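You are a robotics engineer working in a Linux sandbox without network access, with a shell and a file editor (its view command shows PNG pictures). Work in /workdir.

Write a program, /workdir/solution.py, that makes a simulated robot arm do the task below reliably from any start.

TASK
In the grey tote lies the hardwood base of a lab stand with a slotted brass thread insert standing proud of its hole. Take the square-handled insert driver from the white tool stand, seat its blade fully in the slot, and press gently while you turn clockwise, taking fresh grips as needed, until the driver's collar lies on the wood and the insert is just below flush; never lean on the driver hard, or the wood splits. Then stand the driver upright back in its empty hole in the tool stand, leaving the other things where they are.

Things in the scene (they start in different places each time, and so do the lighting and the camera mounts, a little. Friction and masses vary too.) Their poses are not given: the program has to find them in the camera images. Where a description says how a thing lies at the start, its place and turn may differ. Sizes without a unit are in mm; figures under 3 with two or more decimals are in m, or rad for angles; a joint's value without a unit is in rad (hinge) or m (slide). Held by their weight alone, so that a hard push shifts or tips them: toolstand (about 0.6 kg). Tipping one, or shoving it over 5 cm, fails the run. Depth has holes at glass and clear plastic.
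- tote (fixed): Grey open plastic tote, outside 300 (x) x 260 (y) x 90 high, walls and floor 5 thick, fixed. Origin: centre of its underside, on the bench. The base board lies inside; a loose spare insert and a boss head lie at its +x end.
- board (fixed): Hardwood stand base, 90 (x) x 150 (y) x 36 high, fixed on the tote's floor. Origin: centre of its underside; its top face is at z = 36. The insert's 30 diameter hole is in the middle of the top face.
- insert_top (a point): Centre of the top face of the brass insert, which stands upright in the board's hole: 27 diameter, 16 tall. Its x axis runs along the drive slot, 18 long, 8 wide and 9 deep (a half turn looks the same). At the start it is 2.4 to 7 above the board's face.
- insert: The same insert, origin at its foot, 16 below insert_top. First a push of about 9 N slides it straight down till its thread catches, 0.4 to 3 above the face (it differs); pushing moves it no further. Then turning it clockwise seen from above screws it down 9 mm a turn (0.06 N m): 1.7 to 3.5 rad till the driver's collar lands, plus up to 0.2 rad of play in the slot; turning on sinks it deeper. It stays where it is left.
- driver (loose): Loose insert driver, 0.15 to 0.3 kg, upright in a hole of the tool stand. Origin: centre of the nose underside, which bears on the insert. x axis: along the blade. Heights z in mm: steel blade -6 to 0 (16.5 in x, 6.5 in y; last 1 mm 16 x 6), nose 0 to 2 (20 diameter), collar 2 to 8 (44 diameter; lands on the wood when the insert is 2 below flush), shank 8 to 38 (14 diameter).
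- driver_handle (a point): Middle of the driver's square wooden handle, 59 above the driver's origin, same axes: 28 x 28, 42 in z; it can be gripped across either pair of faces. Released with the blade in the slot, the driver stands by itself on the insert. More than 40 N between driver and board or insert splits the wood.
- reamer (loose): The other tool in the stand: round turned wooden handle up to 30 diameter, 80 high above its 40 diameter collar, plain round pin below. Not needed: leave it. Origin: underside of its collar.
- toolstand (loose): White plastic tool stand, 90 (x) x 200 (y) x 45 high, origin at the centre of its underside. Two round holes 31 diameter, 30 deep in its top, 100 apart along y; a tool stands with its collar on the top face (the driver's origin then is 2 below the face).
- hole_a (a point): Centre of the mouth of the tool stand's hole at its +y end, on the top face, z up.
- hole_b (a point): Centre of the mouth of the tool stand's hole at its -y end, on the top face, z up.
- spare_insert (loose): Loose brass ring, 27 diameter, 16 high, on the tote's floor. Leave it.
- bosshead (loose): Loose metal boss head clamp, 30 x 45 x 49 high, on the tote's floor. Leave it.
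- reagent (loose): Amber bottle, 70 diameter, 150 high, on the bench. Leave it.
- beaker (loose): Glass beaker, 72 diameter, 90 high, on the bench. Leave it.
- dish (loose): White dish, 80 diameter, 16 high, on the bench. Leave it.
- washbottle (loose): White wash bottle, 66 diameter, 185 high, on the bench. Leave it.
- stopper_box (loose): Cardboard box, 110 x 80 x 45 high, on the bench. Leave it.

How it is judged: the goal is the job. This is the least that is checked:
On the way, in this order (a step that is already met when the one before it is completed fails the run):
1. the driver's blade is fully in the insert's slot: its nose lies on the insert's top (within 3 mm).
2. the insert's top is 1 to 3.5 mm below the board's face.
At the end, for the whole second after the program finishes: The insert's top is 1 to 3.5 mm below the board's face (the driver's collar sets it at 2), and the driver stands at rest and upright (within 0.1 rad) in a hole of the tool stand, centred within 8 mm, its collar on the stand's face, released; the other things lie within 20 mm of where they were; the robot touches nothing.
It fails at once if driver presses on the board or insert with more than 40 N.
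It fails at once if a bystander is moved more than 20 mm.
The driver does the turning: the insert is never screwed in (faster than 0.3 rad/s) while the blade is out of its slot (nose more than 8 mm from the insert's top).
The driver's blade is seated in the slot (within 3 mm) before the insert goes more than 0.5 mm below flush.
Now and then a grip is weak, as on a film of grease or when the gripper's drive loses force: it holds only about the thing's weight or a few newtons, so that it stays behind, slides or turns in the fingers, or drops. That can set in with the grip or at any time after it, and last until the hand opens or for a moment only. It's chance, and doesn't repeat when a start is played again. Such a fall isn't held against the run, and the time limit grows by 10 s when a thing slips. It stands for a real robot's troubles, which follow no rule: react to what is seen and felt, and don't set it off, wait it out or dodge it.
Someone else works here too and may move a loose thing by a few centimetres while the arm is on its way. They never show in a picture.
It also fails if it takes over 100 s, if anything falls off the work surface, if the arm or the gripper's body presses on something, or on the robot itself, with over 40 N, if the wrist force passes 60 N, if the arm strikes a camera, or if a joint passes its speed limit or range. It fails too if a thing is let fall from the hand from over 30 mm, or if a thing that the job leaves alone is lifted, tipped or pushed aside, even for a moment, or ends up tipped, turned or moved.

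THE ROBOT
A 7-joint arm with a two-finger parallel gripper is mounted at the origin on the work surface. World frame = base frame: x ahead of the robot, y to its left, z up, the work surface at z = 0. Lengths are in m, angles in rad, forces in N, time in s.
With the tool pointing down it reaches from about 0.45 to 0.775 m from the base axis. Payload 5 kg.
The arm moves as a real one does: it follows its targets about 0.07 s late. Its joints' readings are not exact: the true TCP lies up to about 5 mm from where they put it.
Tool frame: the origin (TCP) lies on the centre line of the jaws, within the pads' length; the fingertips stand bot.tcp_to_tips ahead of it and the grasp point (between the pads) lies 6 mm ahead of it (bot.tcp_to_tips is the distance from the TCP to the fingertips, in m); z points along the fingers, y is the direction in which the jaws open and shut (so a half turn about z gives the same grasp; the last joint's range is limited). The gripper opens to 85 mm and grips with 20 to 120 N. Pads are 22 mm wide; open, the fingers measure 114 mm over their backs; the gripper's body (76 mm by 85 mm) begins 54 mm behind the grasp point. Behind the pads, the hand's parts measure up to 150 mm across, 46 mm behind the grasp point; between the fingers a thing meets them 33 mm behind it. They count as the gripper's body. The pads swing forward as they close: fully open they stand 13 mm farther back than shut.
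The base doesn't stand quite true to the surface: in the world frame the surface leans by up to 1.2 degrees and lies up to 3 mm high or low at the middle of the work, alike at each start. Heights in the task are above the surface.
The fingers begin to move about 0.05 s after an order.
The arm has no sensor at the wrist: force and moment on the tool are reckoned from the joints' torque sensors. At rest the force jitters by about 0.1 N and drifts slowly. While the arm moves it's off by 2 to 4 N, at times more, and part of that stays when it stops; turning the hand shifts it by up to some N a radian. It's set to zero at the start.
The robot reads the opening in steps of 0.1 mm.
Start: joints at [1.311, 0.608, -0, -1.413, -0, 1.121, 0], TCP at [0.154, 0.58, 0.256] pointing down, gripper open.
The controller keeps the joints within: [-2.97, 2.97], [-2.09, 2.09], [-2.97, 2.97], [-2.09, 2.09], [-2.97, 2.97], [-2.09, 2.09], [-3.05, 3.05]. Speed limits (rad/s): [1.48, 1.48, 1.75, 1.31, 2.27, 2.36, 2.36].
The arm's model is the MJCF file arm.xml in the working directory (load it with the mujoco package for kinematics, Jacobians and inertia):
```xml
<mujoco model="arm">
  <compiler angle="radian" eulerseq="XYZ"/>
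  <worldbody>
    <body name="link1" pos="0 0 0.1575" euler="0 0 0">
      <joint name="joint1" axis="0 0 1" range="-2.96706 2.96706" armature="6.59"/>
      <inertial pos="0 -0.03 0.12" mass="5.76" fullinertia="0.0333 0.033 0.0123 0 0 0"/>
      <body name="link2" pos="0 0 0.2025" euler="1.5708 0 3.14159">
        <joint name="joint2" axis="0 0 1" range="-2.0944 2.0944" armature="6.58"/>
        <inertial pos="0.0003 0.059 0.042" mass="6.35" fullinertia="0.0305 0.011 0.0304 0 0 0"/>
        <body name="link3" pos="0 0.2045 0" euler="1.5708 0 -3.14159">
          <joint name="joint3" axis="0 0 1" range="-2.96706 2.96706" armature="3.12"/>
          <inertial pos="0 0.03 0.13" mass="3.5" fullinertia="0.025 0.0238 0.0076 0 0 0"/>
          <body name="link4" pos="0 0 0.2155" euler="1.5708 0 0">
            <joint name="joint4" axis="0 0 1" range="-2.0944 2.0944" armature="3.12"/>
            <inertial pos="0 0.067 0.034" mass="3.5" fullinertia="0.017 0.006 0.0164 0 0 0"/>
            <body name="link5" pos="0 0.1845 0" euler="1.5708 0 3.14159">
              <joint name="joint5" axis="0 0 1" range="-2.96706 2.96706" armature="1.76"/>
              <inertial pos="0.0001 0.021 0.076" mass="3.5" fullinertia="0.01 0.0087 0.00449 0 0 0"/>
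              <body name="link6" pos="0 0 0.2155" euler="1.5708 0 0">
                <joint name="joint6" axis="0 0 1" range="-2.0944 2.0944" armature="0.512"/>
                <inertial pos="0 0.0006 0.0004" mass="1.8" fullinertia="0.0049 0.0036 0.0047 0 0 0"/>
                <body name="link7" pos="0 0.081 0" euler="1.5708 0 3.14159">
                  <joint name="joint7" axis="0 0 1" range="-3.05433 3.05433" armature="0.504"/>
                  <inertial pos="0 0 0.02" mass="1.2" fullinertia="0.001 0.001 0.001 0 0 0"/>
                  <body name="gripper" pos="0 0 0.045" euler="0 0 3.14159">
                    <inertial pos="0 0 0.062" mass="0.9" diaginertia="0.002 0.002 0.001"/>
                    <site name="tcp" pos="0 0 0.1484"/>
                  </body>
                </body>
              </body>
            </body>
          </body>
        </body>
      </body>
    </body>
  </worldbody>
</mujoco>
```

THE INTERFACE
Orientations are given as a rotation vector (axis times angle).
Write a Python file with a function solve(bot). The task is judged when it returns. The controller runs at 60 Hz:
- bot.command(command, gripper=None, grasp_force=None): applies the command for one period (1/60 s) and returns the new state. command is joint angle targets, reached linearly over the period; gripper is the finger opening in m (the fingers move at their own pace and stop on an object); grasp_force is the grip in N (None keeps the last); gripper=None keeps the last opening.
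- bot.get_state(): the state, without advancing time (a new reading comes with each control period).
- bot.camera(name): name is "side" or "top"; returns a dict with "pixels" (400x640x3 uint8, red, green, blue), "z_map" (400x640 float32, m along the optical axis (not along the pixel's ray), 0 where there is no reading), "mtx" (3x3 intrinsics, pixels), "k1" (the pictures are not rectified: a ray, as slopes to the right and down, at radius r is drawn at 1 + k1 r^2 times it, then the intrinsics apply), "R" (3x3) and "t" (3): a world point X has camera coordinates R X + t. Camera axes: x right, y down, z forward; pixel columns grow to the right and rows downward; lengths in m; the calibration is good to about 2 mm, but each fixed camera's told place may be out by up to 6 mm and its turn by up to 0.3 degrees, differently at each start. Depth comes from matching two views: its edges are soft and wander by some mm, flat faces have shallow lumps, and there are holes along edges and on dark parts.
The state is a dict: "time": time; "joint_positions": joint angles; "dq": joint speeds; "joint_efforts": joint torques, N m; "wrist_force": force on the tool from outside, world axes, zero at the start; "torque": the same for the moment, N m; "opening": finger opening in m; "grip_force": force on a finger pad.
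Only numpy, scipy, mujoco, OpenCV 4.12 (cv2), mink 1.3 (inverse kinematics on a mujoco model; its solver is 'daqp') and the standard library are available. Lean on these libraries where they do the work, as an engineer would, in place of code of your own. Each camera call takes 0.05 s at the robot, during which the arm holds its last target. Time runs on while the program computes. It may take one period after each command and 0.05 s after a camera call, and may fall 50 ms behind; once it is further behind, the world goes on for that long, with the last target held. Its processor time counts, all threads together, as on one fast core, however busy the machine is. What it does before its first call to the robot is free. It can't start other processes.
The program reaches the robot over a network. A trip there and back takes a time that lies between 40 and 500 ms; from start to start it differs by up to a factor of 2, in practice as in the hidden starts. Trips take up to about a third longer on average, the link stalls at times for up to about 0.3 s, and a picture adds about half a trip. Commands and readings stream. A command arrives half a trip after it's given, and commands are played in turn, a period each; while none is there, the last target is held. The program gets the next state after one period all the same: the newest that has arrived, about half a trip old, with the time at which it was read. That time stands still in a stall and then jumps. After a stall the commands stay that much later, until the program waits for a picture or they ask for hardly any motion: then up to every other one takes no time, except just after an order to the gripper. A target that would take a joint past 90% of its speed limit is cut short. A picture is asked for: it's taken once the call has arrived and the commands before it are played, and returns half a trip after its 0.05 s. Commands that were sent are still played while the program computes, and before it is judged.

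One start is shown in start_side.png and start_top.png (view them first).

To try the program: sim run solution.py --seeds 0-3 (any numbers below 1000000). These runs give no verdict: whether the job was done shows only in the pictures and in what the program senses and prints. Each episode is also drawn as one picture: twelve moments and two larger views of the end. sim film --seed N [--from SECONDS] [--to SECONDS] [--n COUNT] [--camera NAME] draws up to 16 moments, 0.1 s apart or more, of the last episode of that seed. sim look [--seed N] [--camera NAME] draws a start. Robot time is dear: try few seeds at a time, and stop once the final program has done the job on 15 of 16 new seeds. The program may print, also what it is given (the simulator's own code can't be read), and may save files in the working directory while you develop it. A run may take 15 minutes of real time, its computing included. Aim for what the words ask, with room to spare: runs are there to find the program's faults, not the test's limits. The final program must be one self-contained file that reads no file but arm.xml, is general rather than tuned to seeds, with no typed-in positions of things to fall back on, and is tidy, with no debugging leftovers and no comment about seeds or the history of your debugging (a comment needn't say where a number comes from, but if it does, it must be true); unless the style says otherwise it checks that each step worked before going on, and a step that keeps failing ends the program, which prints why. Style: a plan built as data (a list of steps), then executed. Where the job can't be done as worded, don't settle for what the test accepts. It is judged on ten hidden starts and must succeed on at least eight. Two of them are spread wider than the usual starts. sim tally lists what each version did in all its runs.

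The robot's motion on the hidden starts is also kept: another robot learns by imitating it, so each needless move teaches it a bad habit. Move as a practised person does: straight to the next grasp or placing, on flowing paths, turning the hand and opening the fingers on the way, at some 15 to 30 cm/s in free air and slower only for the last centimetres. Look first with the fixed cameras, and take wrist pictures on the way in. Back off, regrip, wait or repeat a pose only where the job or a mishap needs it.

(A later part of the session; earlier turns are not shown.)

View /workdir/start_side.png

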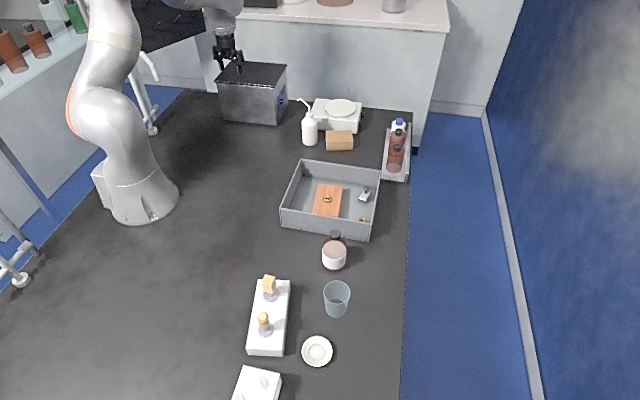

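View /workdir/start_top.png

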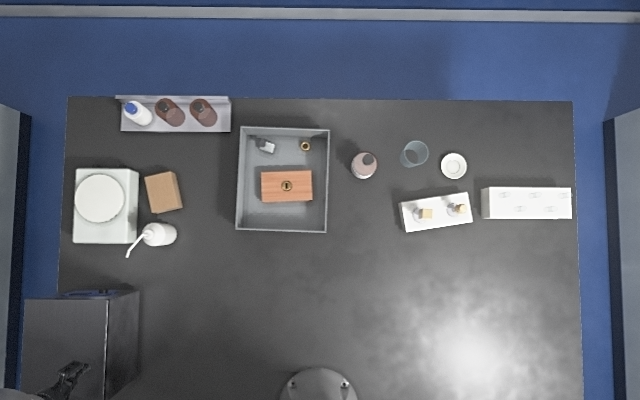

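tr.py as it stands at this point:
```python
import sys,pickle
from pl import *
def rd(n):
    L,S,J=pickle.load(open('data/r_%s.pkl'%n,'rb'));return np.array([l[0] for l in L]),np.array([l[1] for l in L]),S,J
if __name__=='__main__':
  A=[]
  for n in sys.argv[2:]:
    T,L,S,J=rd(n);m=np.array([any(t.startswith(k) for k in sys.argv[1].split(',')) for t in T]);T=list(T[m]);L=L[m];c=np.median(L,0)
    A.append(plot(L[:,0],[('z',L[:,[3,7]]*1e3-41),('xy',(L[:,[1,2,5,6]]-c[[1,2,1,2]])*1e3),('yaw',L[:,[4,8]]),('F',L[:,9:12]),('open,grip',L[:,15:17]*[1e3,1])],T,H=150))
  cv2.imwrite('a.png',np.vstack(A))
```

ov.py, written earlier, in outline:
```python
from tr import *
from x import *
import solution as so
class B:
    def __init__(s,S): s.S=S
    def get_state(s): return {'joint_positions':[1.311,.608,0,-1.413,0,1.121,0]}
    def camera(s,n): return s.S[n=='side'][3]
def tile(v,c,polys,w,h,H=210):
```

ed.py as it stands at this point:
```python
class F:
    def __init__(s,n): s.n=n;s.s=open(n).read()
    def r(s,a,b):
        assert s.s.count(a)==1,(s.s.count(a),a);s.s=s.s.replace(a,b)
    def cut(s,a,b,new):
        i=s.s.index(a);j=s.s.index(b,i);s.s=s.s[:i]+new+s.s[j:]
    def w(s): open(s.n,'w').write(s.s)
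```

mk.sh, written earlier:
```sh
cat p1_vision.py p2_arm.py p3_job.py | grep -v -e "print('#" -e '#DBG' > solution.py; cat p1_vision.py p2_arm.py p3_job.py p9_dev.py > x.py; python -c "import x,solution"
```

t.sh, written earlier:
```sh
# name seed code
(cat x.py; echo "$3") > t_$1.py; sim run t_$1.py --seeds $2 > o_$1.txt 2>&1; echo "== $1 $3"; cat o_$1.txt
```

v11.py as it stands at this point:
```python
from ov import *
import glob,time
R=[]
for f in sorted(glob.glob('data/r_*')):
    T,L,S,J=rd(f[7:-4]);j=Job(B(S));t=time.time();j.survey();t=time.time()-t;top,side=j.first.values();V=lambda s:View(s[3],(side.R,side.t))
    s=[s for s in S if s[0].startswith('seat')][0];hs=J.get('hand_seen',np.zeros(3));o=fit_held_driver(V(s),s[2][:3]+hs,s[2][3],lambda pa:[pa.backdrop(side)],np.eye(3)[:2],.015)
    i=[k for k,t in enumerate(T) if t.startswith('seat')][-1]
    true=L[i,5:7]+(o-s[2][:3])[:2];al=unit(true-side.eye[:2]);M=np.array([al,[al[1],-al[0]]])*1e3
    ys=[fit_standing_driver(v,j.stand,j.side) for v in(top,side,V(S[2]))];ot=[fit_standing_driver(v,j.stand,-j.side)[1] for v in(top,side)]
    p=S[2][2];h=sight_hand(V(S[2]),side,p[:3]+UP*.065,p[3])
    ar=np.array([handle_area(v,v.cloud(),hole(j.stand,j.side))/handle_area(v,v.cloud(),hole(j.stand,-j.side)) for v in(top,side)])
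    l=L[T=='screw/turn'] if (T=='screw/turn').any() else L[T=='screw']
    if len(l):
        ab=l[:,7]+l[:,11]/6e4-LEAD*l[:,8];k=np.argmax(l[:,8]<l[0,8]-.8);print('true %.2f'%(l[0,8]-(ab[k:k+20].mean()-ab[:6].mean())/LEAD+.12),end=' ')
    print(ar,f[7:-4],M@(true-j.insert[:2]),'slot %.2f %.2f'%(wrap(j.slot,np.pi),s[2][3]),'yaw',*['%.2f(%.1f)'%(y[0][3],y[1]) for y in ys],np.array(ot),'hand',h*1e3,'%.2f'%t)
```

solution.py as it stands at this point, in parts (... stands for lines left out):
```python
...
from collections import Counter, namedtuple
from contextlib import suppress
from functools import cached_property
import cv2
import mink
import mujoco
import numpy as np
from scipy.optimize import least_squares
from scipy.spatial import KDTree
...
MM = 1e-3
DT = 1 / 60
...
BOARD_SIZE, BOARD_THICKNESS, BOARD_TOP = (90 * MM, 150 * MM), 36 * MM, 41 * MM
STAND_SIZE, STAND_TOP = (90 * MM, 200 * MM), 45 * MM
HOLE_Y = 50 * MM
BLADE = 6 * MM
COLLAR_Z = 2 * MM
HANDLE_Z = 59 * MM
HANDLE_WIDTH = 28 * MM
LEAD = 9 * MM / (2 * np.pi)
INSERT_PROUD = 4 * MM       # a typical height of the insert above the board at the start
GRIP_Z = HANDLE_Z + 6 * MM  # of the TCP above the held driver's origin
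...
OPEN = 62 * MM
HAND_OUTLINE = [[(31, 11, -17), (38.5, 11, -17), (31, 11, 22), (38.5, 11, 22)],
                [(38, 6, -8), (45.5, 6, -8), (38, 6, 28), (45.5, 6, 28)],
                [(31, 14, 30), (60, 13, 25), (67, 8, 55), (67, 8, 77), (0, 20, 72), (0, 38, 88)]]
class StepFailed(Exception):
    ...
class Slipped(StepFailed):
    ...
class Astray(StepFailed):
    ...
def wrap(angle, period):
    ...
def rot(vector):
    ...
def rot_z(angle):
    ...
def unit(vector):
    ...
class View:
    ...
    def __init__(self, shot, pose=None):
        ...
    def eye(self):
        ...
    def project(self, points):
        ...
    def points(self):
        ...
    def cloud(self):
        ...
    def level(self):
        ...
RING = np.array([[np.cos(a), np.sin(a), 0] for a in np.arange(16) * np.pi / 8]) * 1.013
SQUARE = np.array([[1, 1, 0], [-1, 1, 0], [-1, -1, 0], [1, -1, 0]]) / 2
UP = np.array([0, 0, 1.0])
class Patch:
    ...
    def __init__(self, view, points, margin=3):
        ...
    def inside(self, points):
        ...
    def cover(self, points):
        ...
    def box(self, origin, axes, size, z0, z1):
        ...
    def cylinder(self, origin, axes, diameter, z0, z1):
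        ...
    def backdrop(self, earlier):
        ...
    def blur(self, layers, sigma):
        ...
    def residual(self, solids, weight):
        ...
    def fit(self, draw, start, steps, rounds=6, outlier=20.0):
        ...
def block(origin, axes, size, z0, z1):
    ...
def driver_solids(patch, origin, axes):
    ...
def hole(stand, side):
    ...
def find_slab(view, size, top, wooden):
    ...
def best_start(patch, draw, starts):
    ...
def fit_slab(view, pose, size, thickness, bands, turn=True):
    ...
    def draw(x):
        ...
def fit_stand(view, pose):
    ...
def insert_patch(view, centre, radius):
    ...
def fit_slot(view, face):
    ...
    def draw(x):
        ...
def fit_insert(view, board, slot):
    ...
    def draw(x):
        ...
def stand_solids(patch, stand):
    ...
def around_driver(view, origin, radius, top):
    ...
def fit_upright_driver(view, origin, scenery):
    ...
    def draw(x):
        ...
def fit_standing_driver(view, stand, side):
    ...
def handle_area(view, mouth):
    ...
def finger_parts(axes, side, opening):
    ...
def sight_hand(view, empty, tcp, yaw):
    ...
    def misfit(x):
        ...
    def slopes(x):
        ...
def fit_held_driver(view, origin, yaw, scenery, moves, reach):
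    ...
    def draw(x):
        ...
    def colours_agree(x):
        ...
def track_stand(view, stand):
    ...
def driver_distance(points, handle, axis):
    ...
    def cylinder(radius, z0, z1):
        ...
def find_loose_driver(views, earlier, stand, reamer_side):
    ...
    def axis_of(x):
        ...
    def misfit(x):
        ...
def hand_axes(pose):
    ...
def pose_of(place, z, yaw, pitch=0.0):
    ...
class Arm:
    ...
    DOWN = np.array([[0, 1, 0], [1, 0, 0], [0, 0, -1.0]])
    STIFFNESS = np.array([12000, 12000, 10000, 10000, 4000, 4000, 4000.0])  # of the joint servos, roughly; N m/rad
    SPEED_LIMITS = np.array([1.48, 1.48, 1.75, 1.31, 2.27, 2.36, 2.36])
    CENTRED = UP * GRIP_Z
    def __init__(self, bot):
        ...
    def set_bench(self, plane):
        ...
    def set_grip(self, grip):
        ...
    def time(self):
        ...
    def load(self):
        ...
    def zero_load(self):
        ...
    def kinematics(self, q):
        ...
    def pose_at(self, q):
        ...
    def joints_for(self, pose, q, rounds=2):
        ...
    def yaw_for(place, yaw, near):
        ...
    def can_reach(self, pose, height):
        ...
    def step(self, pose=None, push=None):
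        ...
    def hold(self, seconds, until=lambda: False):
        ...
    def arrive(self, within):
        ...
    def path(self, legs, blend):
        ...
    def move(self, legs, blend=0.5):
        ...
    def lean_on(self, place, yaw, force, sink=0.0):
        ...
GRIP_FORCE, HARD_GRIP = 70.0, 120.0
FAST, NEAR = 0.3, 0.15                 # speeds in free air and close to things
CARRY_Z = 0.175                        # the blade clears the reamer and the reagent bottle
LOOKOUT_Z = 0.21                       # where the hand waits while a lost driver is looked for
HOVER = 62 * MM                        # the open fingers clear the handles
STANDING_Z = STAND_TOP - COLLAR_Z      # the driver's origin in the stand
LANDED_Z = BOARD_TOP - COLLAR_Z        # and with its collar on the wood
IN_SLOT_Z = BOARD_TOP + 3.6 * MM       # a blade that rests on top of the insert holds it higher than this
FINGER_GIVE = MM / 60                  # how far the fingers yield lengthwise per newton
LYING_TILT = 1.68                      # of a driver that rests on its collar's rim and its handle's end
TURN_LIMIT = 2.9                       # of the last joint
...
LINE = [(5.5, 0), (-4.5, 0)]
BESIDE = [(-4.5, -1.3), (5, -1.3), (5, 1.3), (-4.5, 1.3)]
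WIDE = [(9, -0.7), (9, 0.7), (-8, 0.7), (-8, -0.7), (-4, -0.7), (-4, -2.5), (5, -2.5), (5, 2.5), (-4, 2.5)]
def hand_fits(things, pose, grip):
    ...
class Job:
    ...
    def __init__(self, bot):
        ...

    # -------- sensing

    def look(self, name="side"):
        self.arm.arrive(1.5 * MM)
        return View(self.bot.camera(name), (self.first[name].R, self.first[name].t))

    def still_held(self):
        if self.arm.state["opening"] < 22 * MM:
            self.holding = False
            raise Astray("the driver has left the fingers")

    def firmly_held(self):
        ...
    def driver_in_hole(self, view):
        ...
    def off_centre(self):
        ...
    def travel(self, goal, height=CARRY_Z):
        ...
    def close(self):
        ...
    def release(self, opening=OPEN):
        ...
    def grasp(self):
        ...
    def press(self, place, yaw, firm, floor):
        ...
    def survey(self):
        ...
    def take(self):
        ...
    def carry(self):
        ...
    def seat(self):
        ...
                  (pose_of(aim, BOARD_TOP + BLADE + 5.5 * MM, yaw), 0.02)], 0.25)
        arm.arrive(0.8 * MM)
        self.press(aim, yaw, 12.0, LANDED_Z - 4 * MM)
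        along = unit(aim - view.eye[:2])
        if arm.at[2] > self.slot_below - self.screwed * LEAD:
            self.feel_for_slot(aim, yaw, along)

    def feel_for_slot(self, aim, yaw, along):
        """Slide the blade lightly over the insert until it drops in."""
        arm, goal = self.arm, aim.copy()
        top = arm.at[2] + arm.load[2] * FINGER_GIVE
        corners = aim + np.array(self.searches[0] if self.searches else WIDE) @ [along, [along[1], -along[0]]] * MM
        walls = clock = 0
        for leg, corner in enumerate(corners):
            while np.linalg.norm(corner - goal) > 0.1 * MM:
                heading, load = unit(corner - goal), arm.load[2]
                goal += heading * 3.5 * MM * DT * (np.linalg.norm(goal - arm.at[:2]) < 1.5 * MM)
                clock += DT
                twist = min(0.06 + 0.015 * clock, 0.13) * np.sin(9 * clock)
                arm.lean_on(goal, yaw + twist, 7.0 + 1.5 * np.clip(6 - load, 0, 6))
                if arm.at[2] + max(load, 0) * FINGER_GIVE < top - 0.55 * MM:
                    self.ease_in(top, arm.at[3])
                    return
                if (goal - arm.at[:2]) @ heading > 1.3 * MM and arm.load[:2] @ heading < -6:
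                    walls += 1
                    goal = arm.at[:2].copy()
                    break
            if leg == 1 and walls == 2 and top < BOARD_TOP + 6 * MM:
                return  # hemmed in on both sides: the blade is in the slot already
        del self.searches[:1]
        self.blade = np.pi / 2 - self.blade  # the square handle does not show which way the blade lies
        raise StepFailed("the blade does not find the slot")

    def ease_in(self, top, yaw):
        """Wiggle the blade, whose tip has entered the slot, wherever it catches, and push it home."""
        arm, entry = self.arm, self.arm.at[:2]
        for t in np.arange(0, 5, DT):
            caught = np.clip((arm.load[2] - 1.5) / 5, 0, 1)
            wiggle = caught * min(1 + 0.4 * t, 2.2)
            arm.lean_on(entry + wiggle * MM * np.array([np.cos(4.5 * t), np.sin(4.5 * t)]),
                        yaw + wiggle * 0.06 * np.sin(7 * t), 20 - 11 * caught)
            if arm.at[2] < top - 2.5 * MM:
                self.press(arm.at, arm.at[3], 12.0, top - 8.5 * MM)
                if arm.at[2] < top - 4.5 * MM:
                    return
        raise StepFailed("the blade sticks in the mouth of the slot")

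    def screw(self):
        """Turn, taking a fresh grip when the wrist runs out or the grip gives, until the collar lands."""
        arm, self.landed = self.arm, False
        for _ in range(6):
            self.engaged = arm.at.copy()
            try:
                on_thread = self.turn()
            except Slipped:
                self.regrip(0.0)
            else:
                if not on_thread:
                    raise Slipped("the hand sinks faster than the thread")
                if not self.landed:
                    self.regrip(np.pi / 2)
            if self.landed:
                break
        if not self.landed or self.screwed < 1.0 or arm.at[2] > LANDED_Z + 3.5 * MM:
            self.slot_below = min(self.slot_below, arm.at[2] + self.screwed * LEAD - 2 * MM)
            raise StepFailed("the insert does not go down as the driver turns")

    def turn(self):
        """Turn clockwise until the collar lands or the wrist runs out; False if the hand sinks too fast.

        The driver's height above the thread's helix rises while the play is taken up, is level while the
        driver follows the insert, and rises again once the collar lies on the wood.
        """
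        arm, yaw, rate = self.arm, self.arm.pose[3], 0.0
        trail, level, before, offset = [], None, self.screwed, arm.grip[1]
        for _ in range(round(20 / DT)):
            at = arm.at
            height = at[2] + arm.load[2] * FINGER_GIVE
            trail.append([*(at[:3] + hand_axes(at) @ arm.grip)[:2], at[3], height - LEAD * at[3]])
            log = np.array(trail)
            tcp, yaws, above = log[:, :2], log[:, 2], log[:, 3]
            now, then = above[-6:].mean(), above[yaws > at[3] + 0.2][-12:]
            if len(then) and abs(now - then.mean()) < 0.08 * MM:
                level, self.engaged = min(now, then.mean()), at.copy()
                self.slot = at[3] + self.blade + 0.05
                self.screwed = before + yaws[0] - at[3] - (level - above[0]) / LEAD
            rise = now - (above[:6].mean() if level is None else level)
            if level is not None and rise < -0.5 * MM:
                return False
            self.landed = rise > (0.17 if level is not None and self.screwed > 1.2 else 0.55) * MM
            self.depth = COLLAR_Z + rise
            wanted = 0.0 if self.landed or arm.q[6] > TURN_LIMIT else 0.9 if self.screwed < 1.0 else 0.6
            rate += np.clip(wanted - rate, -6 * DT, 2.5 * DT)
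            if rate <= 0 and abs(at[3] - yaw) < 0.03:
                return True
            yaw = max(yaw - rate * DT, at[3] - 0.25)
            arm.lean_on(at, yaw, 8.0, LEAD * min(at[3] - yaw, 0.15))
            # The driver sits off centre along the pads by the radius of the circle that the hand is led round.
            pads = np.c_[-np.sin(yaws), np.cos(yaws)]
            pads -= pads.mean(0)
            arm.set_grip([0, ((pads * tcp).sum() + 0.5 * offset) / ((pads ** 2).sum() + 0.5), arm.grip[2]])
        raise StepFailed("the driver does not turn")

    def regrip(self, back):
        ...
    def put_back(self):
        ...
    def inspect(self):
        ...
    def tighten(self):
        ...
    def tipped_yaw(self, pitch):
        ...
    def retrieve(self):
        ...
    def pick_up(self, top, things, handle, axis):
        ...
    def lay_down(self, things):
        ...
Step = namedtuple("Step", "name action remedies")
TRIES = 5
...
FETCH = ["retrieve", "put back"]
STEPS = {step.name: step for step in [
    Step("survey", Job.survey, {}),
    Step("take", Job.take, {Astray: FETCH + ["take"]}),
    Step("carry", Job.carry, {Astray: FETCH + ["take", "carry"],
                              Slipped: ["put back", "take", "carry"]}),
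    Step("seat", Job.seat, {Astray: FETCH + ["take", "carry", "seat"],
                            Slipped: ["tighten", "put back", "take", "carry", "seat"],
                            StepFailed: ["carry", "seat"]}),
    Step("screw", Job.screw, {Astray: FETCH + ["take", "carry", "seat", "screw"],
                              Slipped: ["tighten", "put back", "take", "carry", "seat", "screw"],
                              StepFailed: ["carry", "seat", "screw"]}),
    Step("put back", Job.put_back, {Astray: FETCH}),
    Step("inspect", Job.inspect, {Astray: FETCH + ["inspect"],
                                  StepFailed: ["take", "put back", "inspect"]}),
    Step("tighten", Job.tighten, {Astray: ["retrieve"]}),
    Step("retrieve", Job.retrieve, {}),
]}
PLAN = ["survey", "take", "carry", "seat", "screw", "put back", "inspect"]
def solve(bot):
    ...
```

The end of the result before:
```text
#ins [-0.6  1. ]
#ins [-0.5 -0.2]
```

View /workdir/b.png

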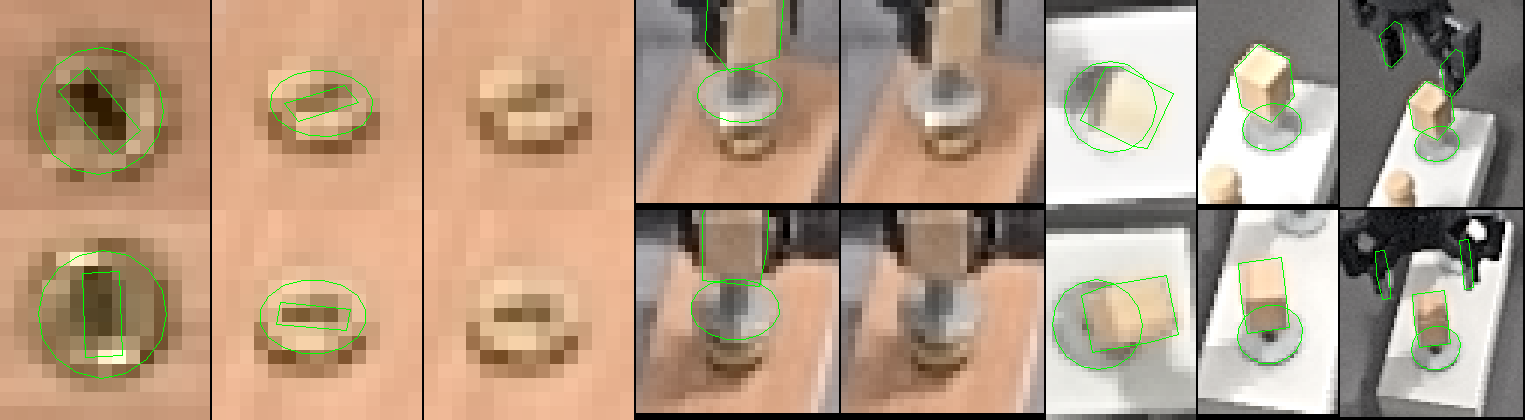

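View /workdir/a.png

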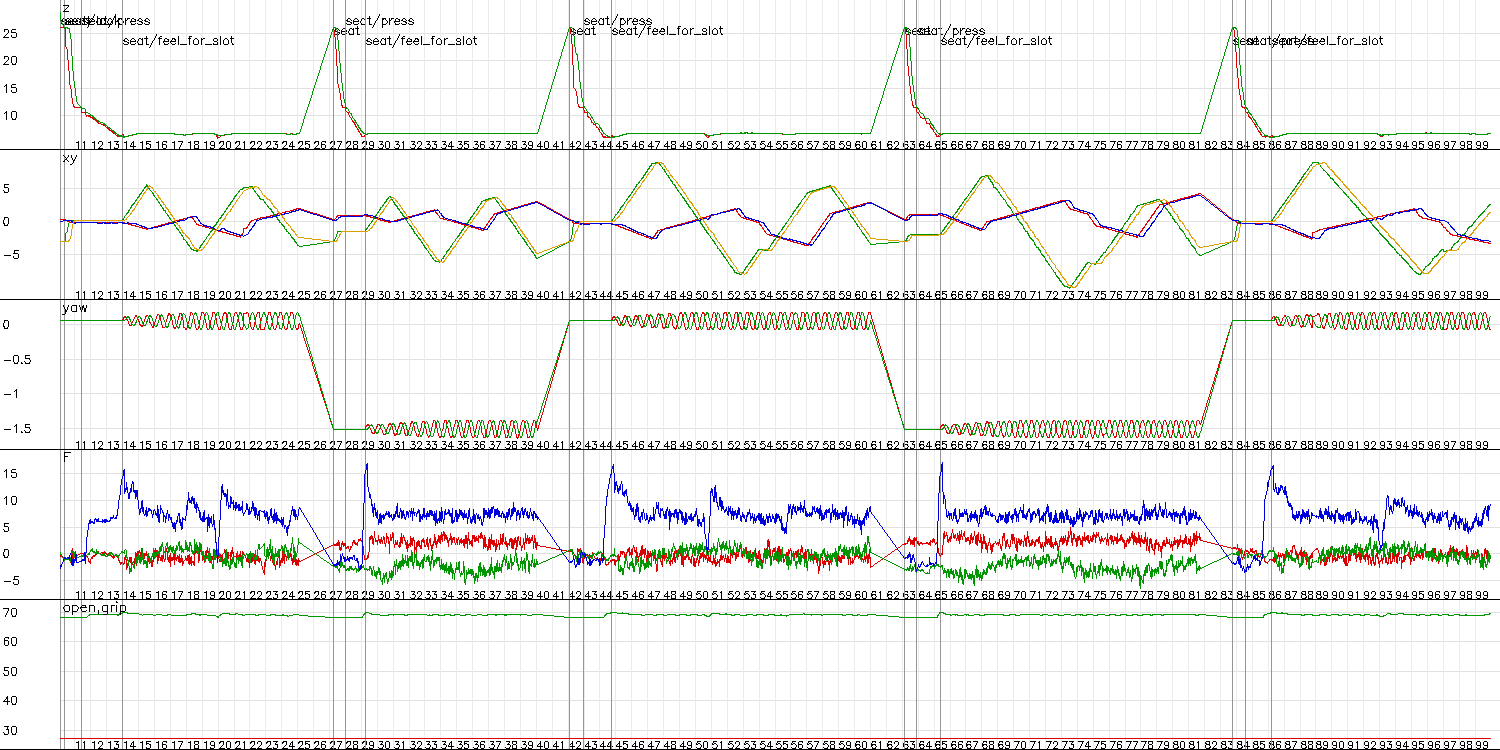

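```bash
cd /workdir; export OMP_NUM_THREADS=1 OPENBLAS_NUM_THREADS=1; cat > v17.py <<'E'
from tr import *
A=[]
for n,a,b in [(20412930,13.5,25),(20412930,44,56),(18908952,13,21.3)]:
    T,L,S,J=rd(n);l=L[(L[:,0]>a)&(L[:,0]<b)]
    A.append(plot(l[:,0],[('z',np.clip(np.c_[l[:,7]*1e3-41,l[:,7]*1e3-41+(l[:,11]+1.5)/60],5.5,7.6)),('xy',(l[:,5:7]-l[0,1:3])*1e3),('yaw',l[:,8]),('F',l[:,9:12])],H=130))
cv2.imwrite('a.png',np.vstack(A))
E
python v17.py
```

View /workdir/a.png

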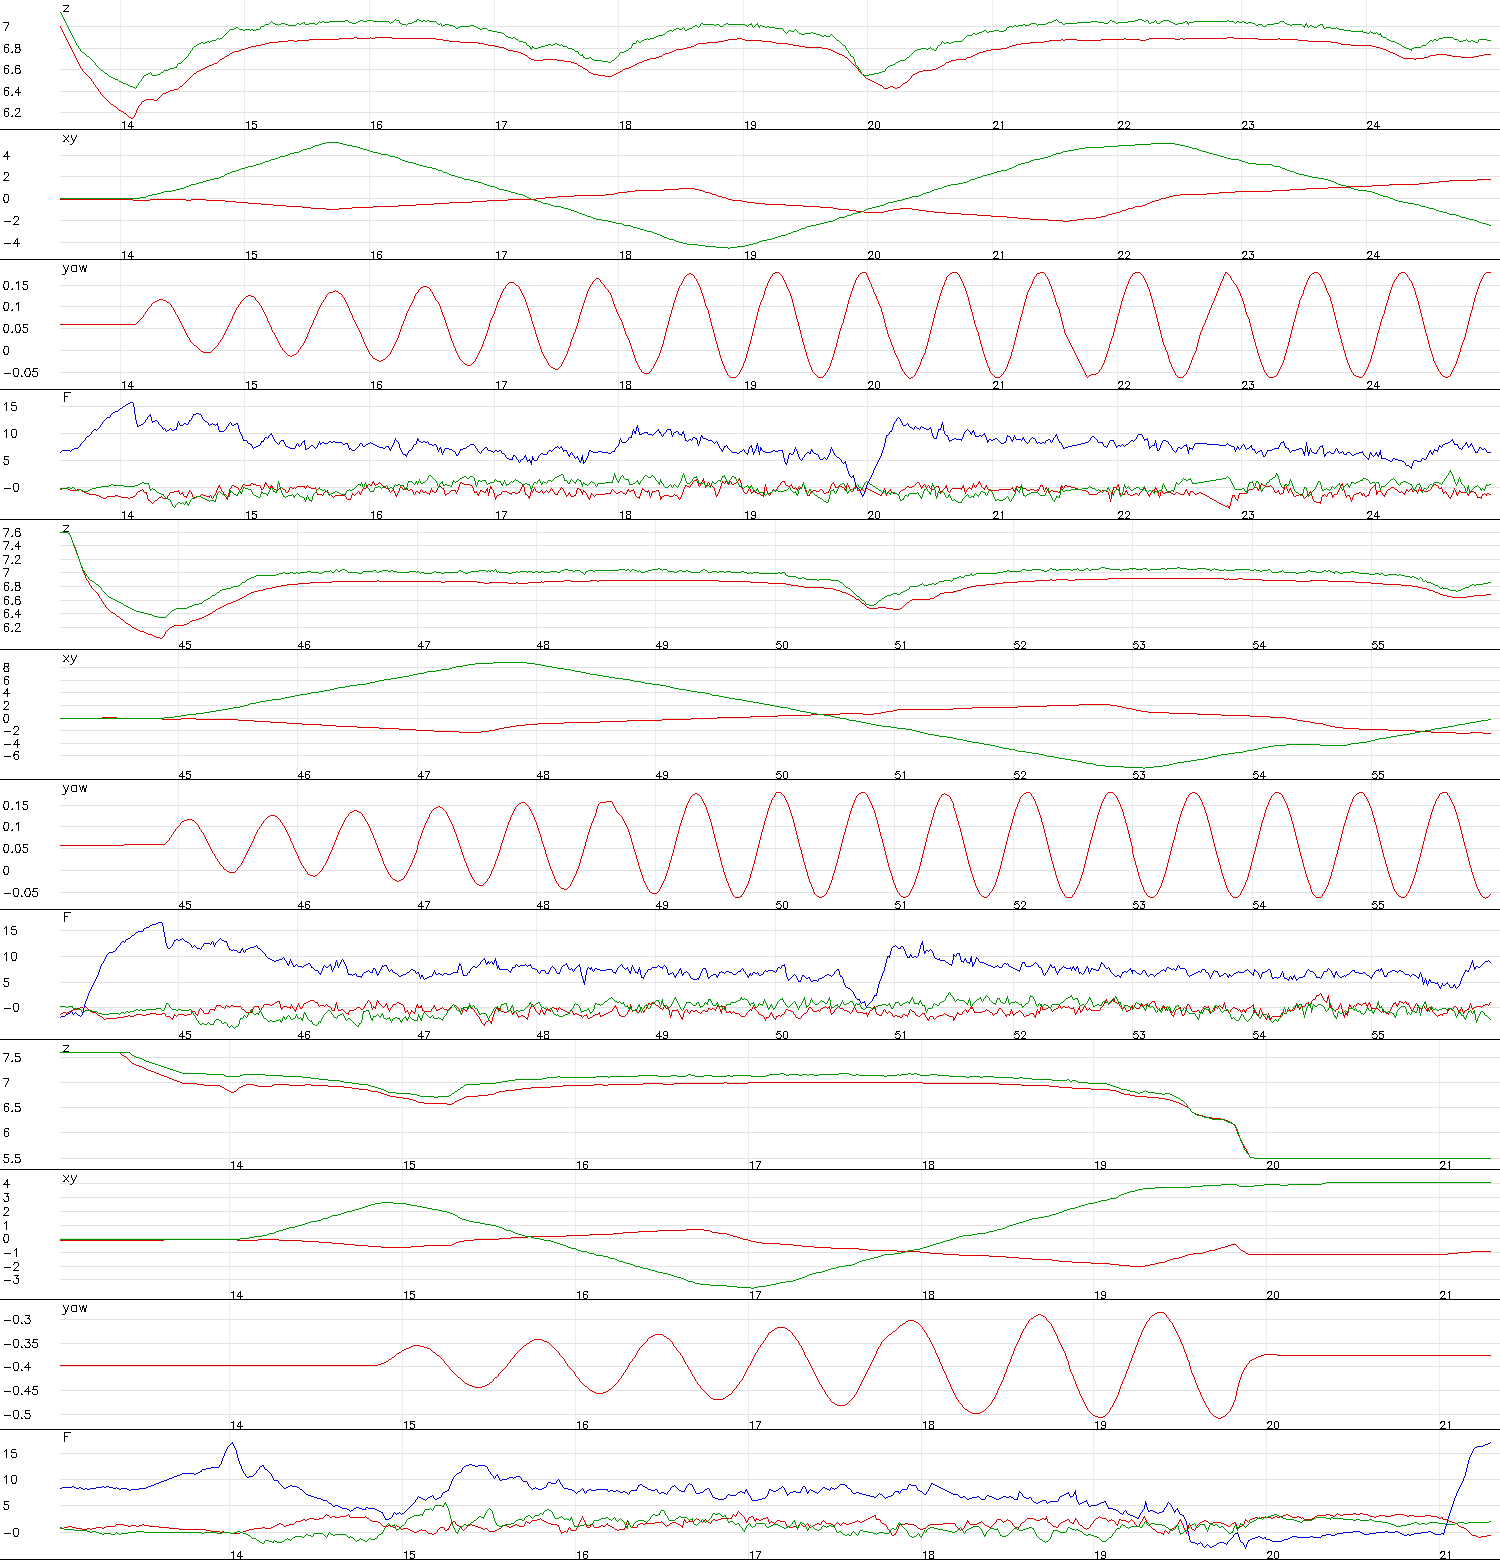

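```bash
cd /workdir; export OMP_NUM_THREADS=1 OPENBLAS_NUM_THREADS=1; cat > v18.py <<'E'
from ov import *
import glob,solution as so
np.set_printoptions(precision=2)
def second(view,face,y0,rad,clip,halves,out):
    c=face+UP*.004;patch=Patch(view,c+RING*.016,2);patch.use=patch.inside(c+RING*rad)>0
    l=view.ycc[patch.window][...,0].ravel();patch.colour=np.minimum(l,np.median(l[patch.use])+clip)*np.array([[1],[0],[0]])
    def draw(x):
        t=c+[*x[:2],0];a=rot_z(x[2]);P=[patch.cover(block(t+a[:,0]*at*MM,a,(n*MM,.0075),0,0)) for n,at in((18,0),(4.4,11.2),(4.4,-11.2))]
        return [P,[patch.cover(t+RING*.0135)]] if not halves else [P,[patch.cover(t+RING[:9]@a.T*.0135),patch.cover(t-RING[:9]@a.T*.0135)]]
    return patch.fit(draw,[0,0,y0],[.2*MM,.2*MM,.02],10,out)[0][2]
R={}
for f in sorted(glob.glob('data/r_*')):
    T,L,S,J=rd(f[7:-4]);key=round(float(S[0][3]['t'][0]),5);l=L[(T=='screw/turn')|(T=='screw')]
    if key in R: continue
    if len(l):
        ab=l[:,7]+l[:,11]/6e4-LEAD*l[:,8];k=np.argmax(l[:,8]<l[0,8]-.7);tr=l[0,8]-(ab[k:k+15].mean()-ab[:6].mean())/LEAD+.12
    elif '20412930' in f: tr=.18
    else: continue
    top=View(S[0][3]).level();b=fit_slab(top,find_slab(top,BOARD_SIZE,BOARD_TOP,True),BOARD_SIZE,.036,[4.5,2.8])[:3];y=fit_slot(top,b)
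    R[key]=wrap(np.array([y]+[second(top,b,y,*a) for a in[(.013,30,0,20),(.013,99,0,20),(.013,30,1,20),(.015,30,0,20),(.012,15,0,20),(.013,99,1,10)]])-tr,np.pi);print(f[7:-4],R[key])
R=np.array(list(R.values()));np.set_printoptions(precision=3);print(R.mean(0),R.std(0),((R+R[:,:1])/2).std(0),abs((R+R[:,:1])/2).max(0))
E
python v18.py
```

```text
16635619 [0.02 0.05 0.02 0.04 0.03 0.02 0.03]
16635656 [-0.03 -0.08 -0.03 -0.07 -0.09 -0.08 -0.03]
17185966 [-0.05 -0.1  -0.1  -0.1  -0.09 -0.1  -0.11]
17188639 [ 0.01 -0.06 -0.05 -0.06 -0.05 -0.07 -0.03]
17189381 [-0.04 -0.09 -0.04 -0.09 -0.1  -0.13 -0.05]
17192424 [ 0.01  0.14  0.13  0.14 -0.08 -0.05  0.16]
17868976 [-0.    0.02  0.02  0.02  0.    0.01  0.11]
17869950 [-0.02  0.01 -0.03  0.    0.01  0.   -0.04]
17903923 [ 0.   -0.01 -0.02 -0.02  0.01 -0.   -0.02]
17914398 [-0.07  0.01 -0.03  0.01 -0.04  0.05  0.  ]
17939338 [0.   0.08 0.08 0.08 0.01 0.07 0.08]
17951331 [0.14 0.08 0.07 0.07 0.03 0.12 0.05]
18900154 [-0.   -0.07 -0.06 -0.06 -0.05 -0.03 -0.02]
18906239 [0.09 0.13 0.09 0.13 0.13 0.11 0.14]
19627505 [0.05 0.02 0.01 0.02 0.04 0.03 0.  ]
19675955 [ 0.   -0.01  0.02 -0.04  0.04 -0.03  0.07]
19860118 [ 0.02 -0.03 -0.16  0.01  0.01  0.03 -0.15]
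19861094 [-0.05  0.02  0.01  0.01  0.    0.04  0.  ]
19863939 [ 0.   -0.01 -0.01 -0.01  0.   -0.01 -0.01]
19875000 [-0.12  0.02  0.02  0.03  0.01 -0.02  0.01]
19898093 [-0.05 -0.05 -0.04 -0.05 -0.07 -0.07 -0.04]
19900211 [-0.06 -0.08 -0.07 -0.07 -0.08 -0.16 -0.07]
19907938 [-0.03  0.02  0.02  0.03  0.02 -0.    0.02]
19919046 [ 0.06 -0.07  0.06 -0.04  0.11 -0.01  0.06]
20346047 [-0.    0.05  0.04  0.05  0.03  0.05  0.04]
20412930 [-0.12 -0.07  0.14 -0.04 -0.05  0.01  0.11]
[-0.009 -0.003  0.004  0.    -0.009 -0.008  0.012] [0.057 0.064 0.066 0.061 0.058 0.066 0.072] [0.057 0.052 0.048 0.05  0.051 0.053 0.051] [0.144 0.113 0.106 0.111 0.112 0.132 0.116]
```

```bash
cd /workdir; export OMP_NUM_THREADS=1 OPENBLAS_NUM_THREADS=1; python - <<'E'
from ed import F
j=F('p3_job.py')
j.cut("    def feel_for_slot","    def screw(",'''    def feel_for_slot(self, aim, yaw, along):
        """Slide the blade lightly over the insert, and ease it in where it dips."""
        arm, goal = self.arm, aim.copy()
        pattern = self.searches[0] if self.searches else WIDE
        top = low = self.driver_height()
        lowest, walls, dips, clock = arm.at, 0, 0, 0.0
        for leg, corner in enumerate(aim + np.array(pattern) @ [along, [along[1], -along[0]]] * MM):
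            while np.linalg.norm(corner - goal) > 0.1 * MM and clock < 25:
                heading, clock = unit(corner - goal), clock + DT
                goal += heading * 3.5 * MM * DT * (np.linalg.norm(goal - arm.at[:2]) < 1.5 * MM)
                arm.lean_on(goal, yaw, 8.0 + 1.5 * np.clip(6 - arm.load[2], 0, 6))
                height = self.driver_height()
                top = max(top, height)
                if height < low:
                    low, lowest = height, arm.at
                if height < top - 0.5 * MM or (low < top - 0.3 * MM and height > low + 0.15 * MM):
                    print('#dip %.2f leg %d t %.1f' % ((top - low) * 1e3, leg, arm.time))
                    if self.ease_in(top, lowest):
                        return
                    goal, low, dips = corner.copy(), top, dips + 1
                    if dips == 2:
                        raise StepFailed("the blade sticks in the mouth of the slot")
                    arm.move([(pose_of(arm.at, top + MM, yaw), 0.01), (pose_of(goal, top + MM, yaw), 0.02),
                              (pose_of(goal, top, yaw), 0.01)], 0.15)
                    arm.arrive(0.1 * MM)
                elif (goal - arm.at[:2]) @ heading > 1.3 * MM and arm.load[:2] @ heading < -6:
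                    goal, walls = arm.at[:2].copy(), walls + 1
                    break
            if leg == 1 and walls == 2 and top < BOARD_TOP + 6 * MM:
                return  # hemmed in on both sides: the blade is in the slot already
        del self.searches[:1]
        if not dips:
            self.blade = np.pi / 2 - self.blade  # the square handle does not show which way the blade lies
        raise StepFailed("the blade does not find the slot")

    def ease_in(self, top, lowest):
        """Wiggle the blade about the lowest pose so far for as long as it catches; True once it is home."""
        arm, low = self.arm, lowest[2] + 0.15 * MM
        for t in np.arange(0, 5, DT):
            caught = np.clip((arm.load[2] - 1.5) / 5, 0, 1)
            wiggle = caught * min(0.7 + 0.5 * t, 1.8)
            arm.lean_on(lowest[:2] + wiggle * MM * np.array([np.cos(4 * t), np.sin(4 * t)]),
                        lowest[3] + wiggle * 0.09 * np.sin(7 * t), 20 - 9 * caught)
            if self.driver_height() < low:
                low, lowest = self.driver_height(), arm.at
            if arm.at[2] < top - 2.5 * MM:
                self.press(arm.at, arm.at[3], 12.0, top - 8.5 * MM)
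                if arm.at[2] < top - 4.5 * MM:
                    return True
        return False

''')
j.r("    def still_held(self):",'''    def driver_height(self):
        return self.arm.at[2] + self.arm.load[2] * FINGER_GIVE

    def still_held(self):''')
j.r("            height = at[2] + arm.load[2] * FINGER_GIVE\n","");j.r("at[3], height - LEAD","at[3], self.driver_height() - LEAD")
j.r("if level is not None and rise < -0.5 * MM:","if rise < (-1.5 if level is None else -0.5) * MM:")
j.w()
E
sh mk.sh; awk 'length>120' solution.py; sim run x.py --seeds 105,13,9,22 | grep -v drawn | tee out.txt; python tr.py seat/feel $(grep -oP 'r_\K\d+' out.txt | tail -2)
```

View /workdir/a.png

```text
seed 105: ran (38.75 s, 0.29 s of it while the program computed)
  peaks (forces smoothed over 0.04 s; joint_speed as a share of its limit): {'wrist_N': 18.11, 'joint_speed': 0.64}
  printed:
    #ins [-0.5 -0.2]
    #take moved [-0.   0.1  0.   1.9] hand [-1.  4.  0.]
    7.6 s, carry: the grip has gone weak
    #put moved [ 0.1  0.   0.  -0.4] corr [0.4 0.2 0.7]
    #down at 40.0
    #take moved [-0.5  0.3  0.   2.1] hand [-0.9  4.1  0. ]
    #seat corr [-0.4  2.9] yaw 0.06
    #rest 6.4
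    #dip 0.30 leg 0 t 23.4
    #seated 0.6 along/across [-0.3  0.1] t 26.7167
    #screwed 2.64 z -3.1 [ 0.   1.5 65. ]
    #put moved [0.  0.1 0.  4.8] corr [-0.5  0.   0. ]
    #down at 43.2
    #final [ 0.6  0.7 -2. ]
    Done: the collar landed after 2.6 rad, the insert is 2.4 mm below flush by feel, and the driver stands 1.0 mm from the middle of its hole.
    data/r_20552873.pkl
seed 13: ran (28.88 s, 0.32 s of it while the program computed)
  peaks (forces smoothed over 0.04 s; joint_speed as a share of its limit): {'wrist_N': 16.68, 'joint_speed': 0.59}
  printed:
    #ins [ 0.9 -1.2]
    #take moved [-0.1 -0.   0.   3.1] hand [-3.8  3.9  0. ]
    #seat corr [0.1 0.5] yaw -0.40
    #rest 6.9
    #dip 0.50 leg 0 t 14.7
    #seated 0.9 along/across [4.5 0.2] t 16.2167
    #screwed 2.28 z -2.2 [ 0.  -1.4 65. ]
    #put moved [ 0.2  0.   0.  -1.3] corr [1.  0.3 0. ]
    #down at 43.2
    #final [ 0.9 -1.2 -2. ]
    Done: the collar landed after 2.3 rad, the insert is 2.4 mm below flush by feel, and the driver stands 1.5 mm from the middle of its hole.
    data/r_20538294.pkl
seed 9: ran (40.15 s, 0.38 s of it while the program computed)
  peaks (forces smoothed over 0.04 s; joint_speed as a share of its limit): {'wrist_N': 17.08, 'joint_speed': 0.59}
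  printed:
    #ins [-1.3  1.2]
    #take moved [-0.1  0.2  0.  -6.6] hand [-0.8  3.1  0. ]
    8.7 s, carry: the grip has gone weak
    #put moved [0.  0.2 0.  0.3] corr [-0.4 -0.2  1.1]
    #down at 40.0
    #take moved [-0.7  0.3  0.  81.3] hand [-0.1  3.3  0. ]
    #seat corr [4.7 0.7] yaw -0.03
    #rest 5.3
    #dip 0.55 leg 0 t 27.5
    #seated -0.7 along/across [ 4.5 -0.1] t 29.1833
    #screwed 1.96 z -3.4 [ 0.   1.5 65. ]
    #put moved [0.  0.3 0.  0.4] corr [-1.   0.9  0. ]
    #down at 43.4
    #final [-0.3  0.4 -2. ]
    Done: the collar landed after 2.0 rad, the insert is 2.3 mm below flush by feel, and the driver stands 0.5 mm from the middle of its hole.
    data/r_20556857.pkl
seed 22: ran (26.46 s, 0.27 s of it while the program computed)
  peaks (forces smoothed over 0.04 s; joint_speed as a share of its limit): {'wrist_N': 18.5, 'joint_speed': 0.58}
  printed:
    #ins [ 0.8 -1.9]
    #take moved [ 0.1  0.2  0.  15.5] hand [-4.4  1.8  0. ]
    #seat corr [2.  1.1] yaw -0.69
    #rest 4.4
    #dip 0.52 leg 0 t 14.9
    #seated -1.0 along/across [ 2.2 -0.4] t 16.55
    #screwed 1.55 z -3.2 [ 0.  -1.2 65. ]
    #put moved [ 0.1 -0.6  0.   1. ] corr [-2.5 -1.   0. ]
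    #down at 43.3
    #final [ 0.8  0.4 -2. ]
    Done: the collar landed after 1.5 rad, the insert is 2.4 mm below flush by feel, and the driver stands 0.9 mm from the middle of its hole.
    data/r_20535092.pkl
4 run
```

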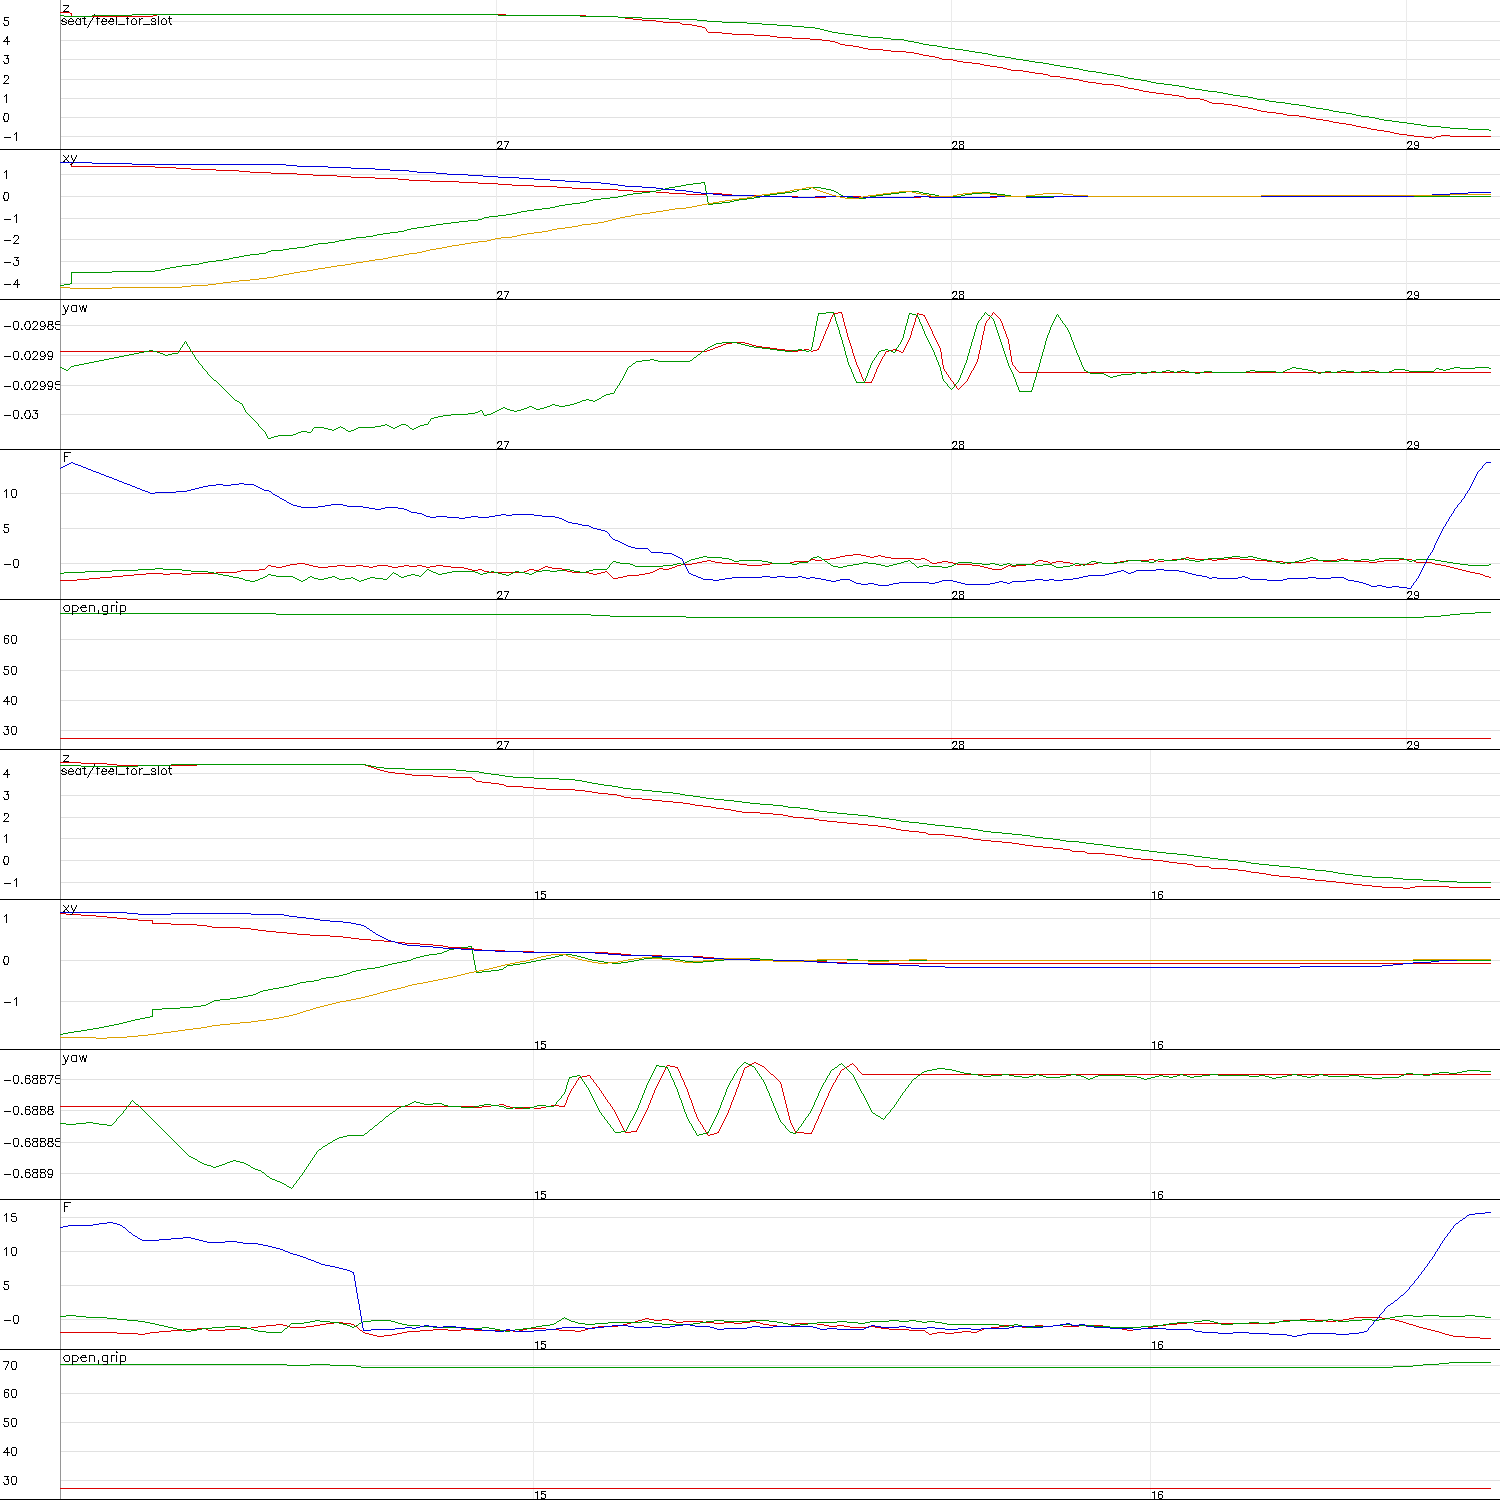

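```bash
cd /workdir; export OMP_NUM_THREADS=1 OPENBLAS_NUM_THREADS=1; 
inj(){ echo "_fs=fit_slot;_fi=fit_insert;fit_slot=lambda *a:_fs(*a)+$1;fit_insert=lambda v,b,s:_fi(v,b,s-($1))+np.array([$2,$3,0])*MM"; }
(sh t.sh h 21 "$(inj 0.2 0 2)"; sh t.sh i 24 "$(inj -0.1 2 -1.5)"; sh t.sh j 26 "IN_SLOT_Z=.04") | grep -v -e drawn -e '#put' -e '#take' -e '#ins'
```

```text
== h _fs=fit_slot;_fi=fit_insert;fit_slot=lambda *a:_fs(*a)+0.2;fit_insert=lambda v,b,s:_fi(v,b,s-(0.2))+np.array([0,2,0])*MM
seed 21: ran (27.85 s, 0.28 s of it while the program computed)
  peaks (forces smoothed over 0.04 s; joint_speed as a share of its limit): {'wrist_N': 17.57, 'joint_speed': 0.55}
  printed:
    #seat corr [0.  3.9] yaw 0.03
    #rest 6.8
    #dip 0.32 leg 0 t 12.2
    #seated 1.2 along/across [-0.8 -1.8] t 15.9833
    #screwed 2.66 z -2.4 [ 0.  2. 65.]
    #down at 43.3
    #final [-0.1  0.7 -2. ]
    Done: the collar landed after 2.7 rad, the insert is 2.3 mm below flush by feel, and the driver stands 0.7 mm from the middle of its hole.
    data/r_20599006.pkl
1 run
== i _fs=fit_slot;_fi=fit_insert;fit_slot=lambda *a:_fs(*a)+-0.1;fit_insert=lambda v,b,s:_fi(v,b,s-(-0.1))+np.array([2,-1.5,0])*MM
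seed 24: ran (30.85 s, 0.24 s of it while the program computed)
  peaks (forces smoothed over 0.04 s; joint_speed as a share of its limit): {'wrist_N': 16.87, 'joint_speed': 0.53}
  printed:
    #seat corr [1.9 2.7] yaw 0.19
    #rest 7.9
    #dip 0.50 leg 0 t 14.3
    #seated 1.9 along/across [ 4.1 -1.4] t 17.2667
    #screwed 3.02 z -2.3 [ 0.   1.5 65. ]
    #down at 43.3
    #final [ 0.3  0.4 -2. ]
    Done: the collar landed after 3.0 rad, the insert is 2.5 mm below flush by feel, and the driver stands 0.5 mm from the middle of its hole.
    data/r_20636360.pkl
1 run
== j IN_SLOT_Z=.04
seed 26: ran (26.21 s, 0.29 s of it while the program computed)
  peaks (forces smoothed over 0.04 s; joint_speed as a share of its limit): {'wrist_N': 16.28, 'joint_speed': 0.52}
  printed:
    #seat corr [1.4 4.8] yaw 0.30
    #rest 1.8
    #seated 1.8 along/across [-2.3  0. ] t 14.7083
    #screwed 2.83 z -2.3 [ 0.   3.3 65. ]
    #down at 43.3
    #final [-1.1  0.4 -2. ]
    Done: the collar landed after 2.8 rad, the insert is 2.3 mm below flush by feel, and the driver stands 1.2 mm from the middle of its hole.
    data/r_20668537.pkl
1 run
```

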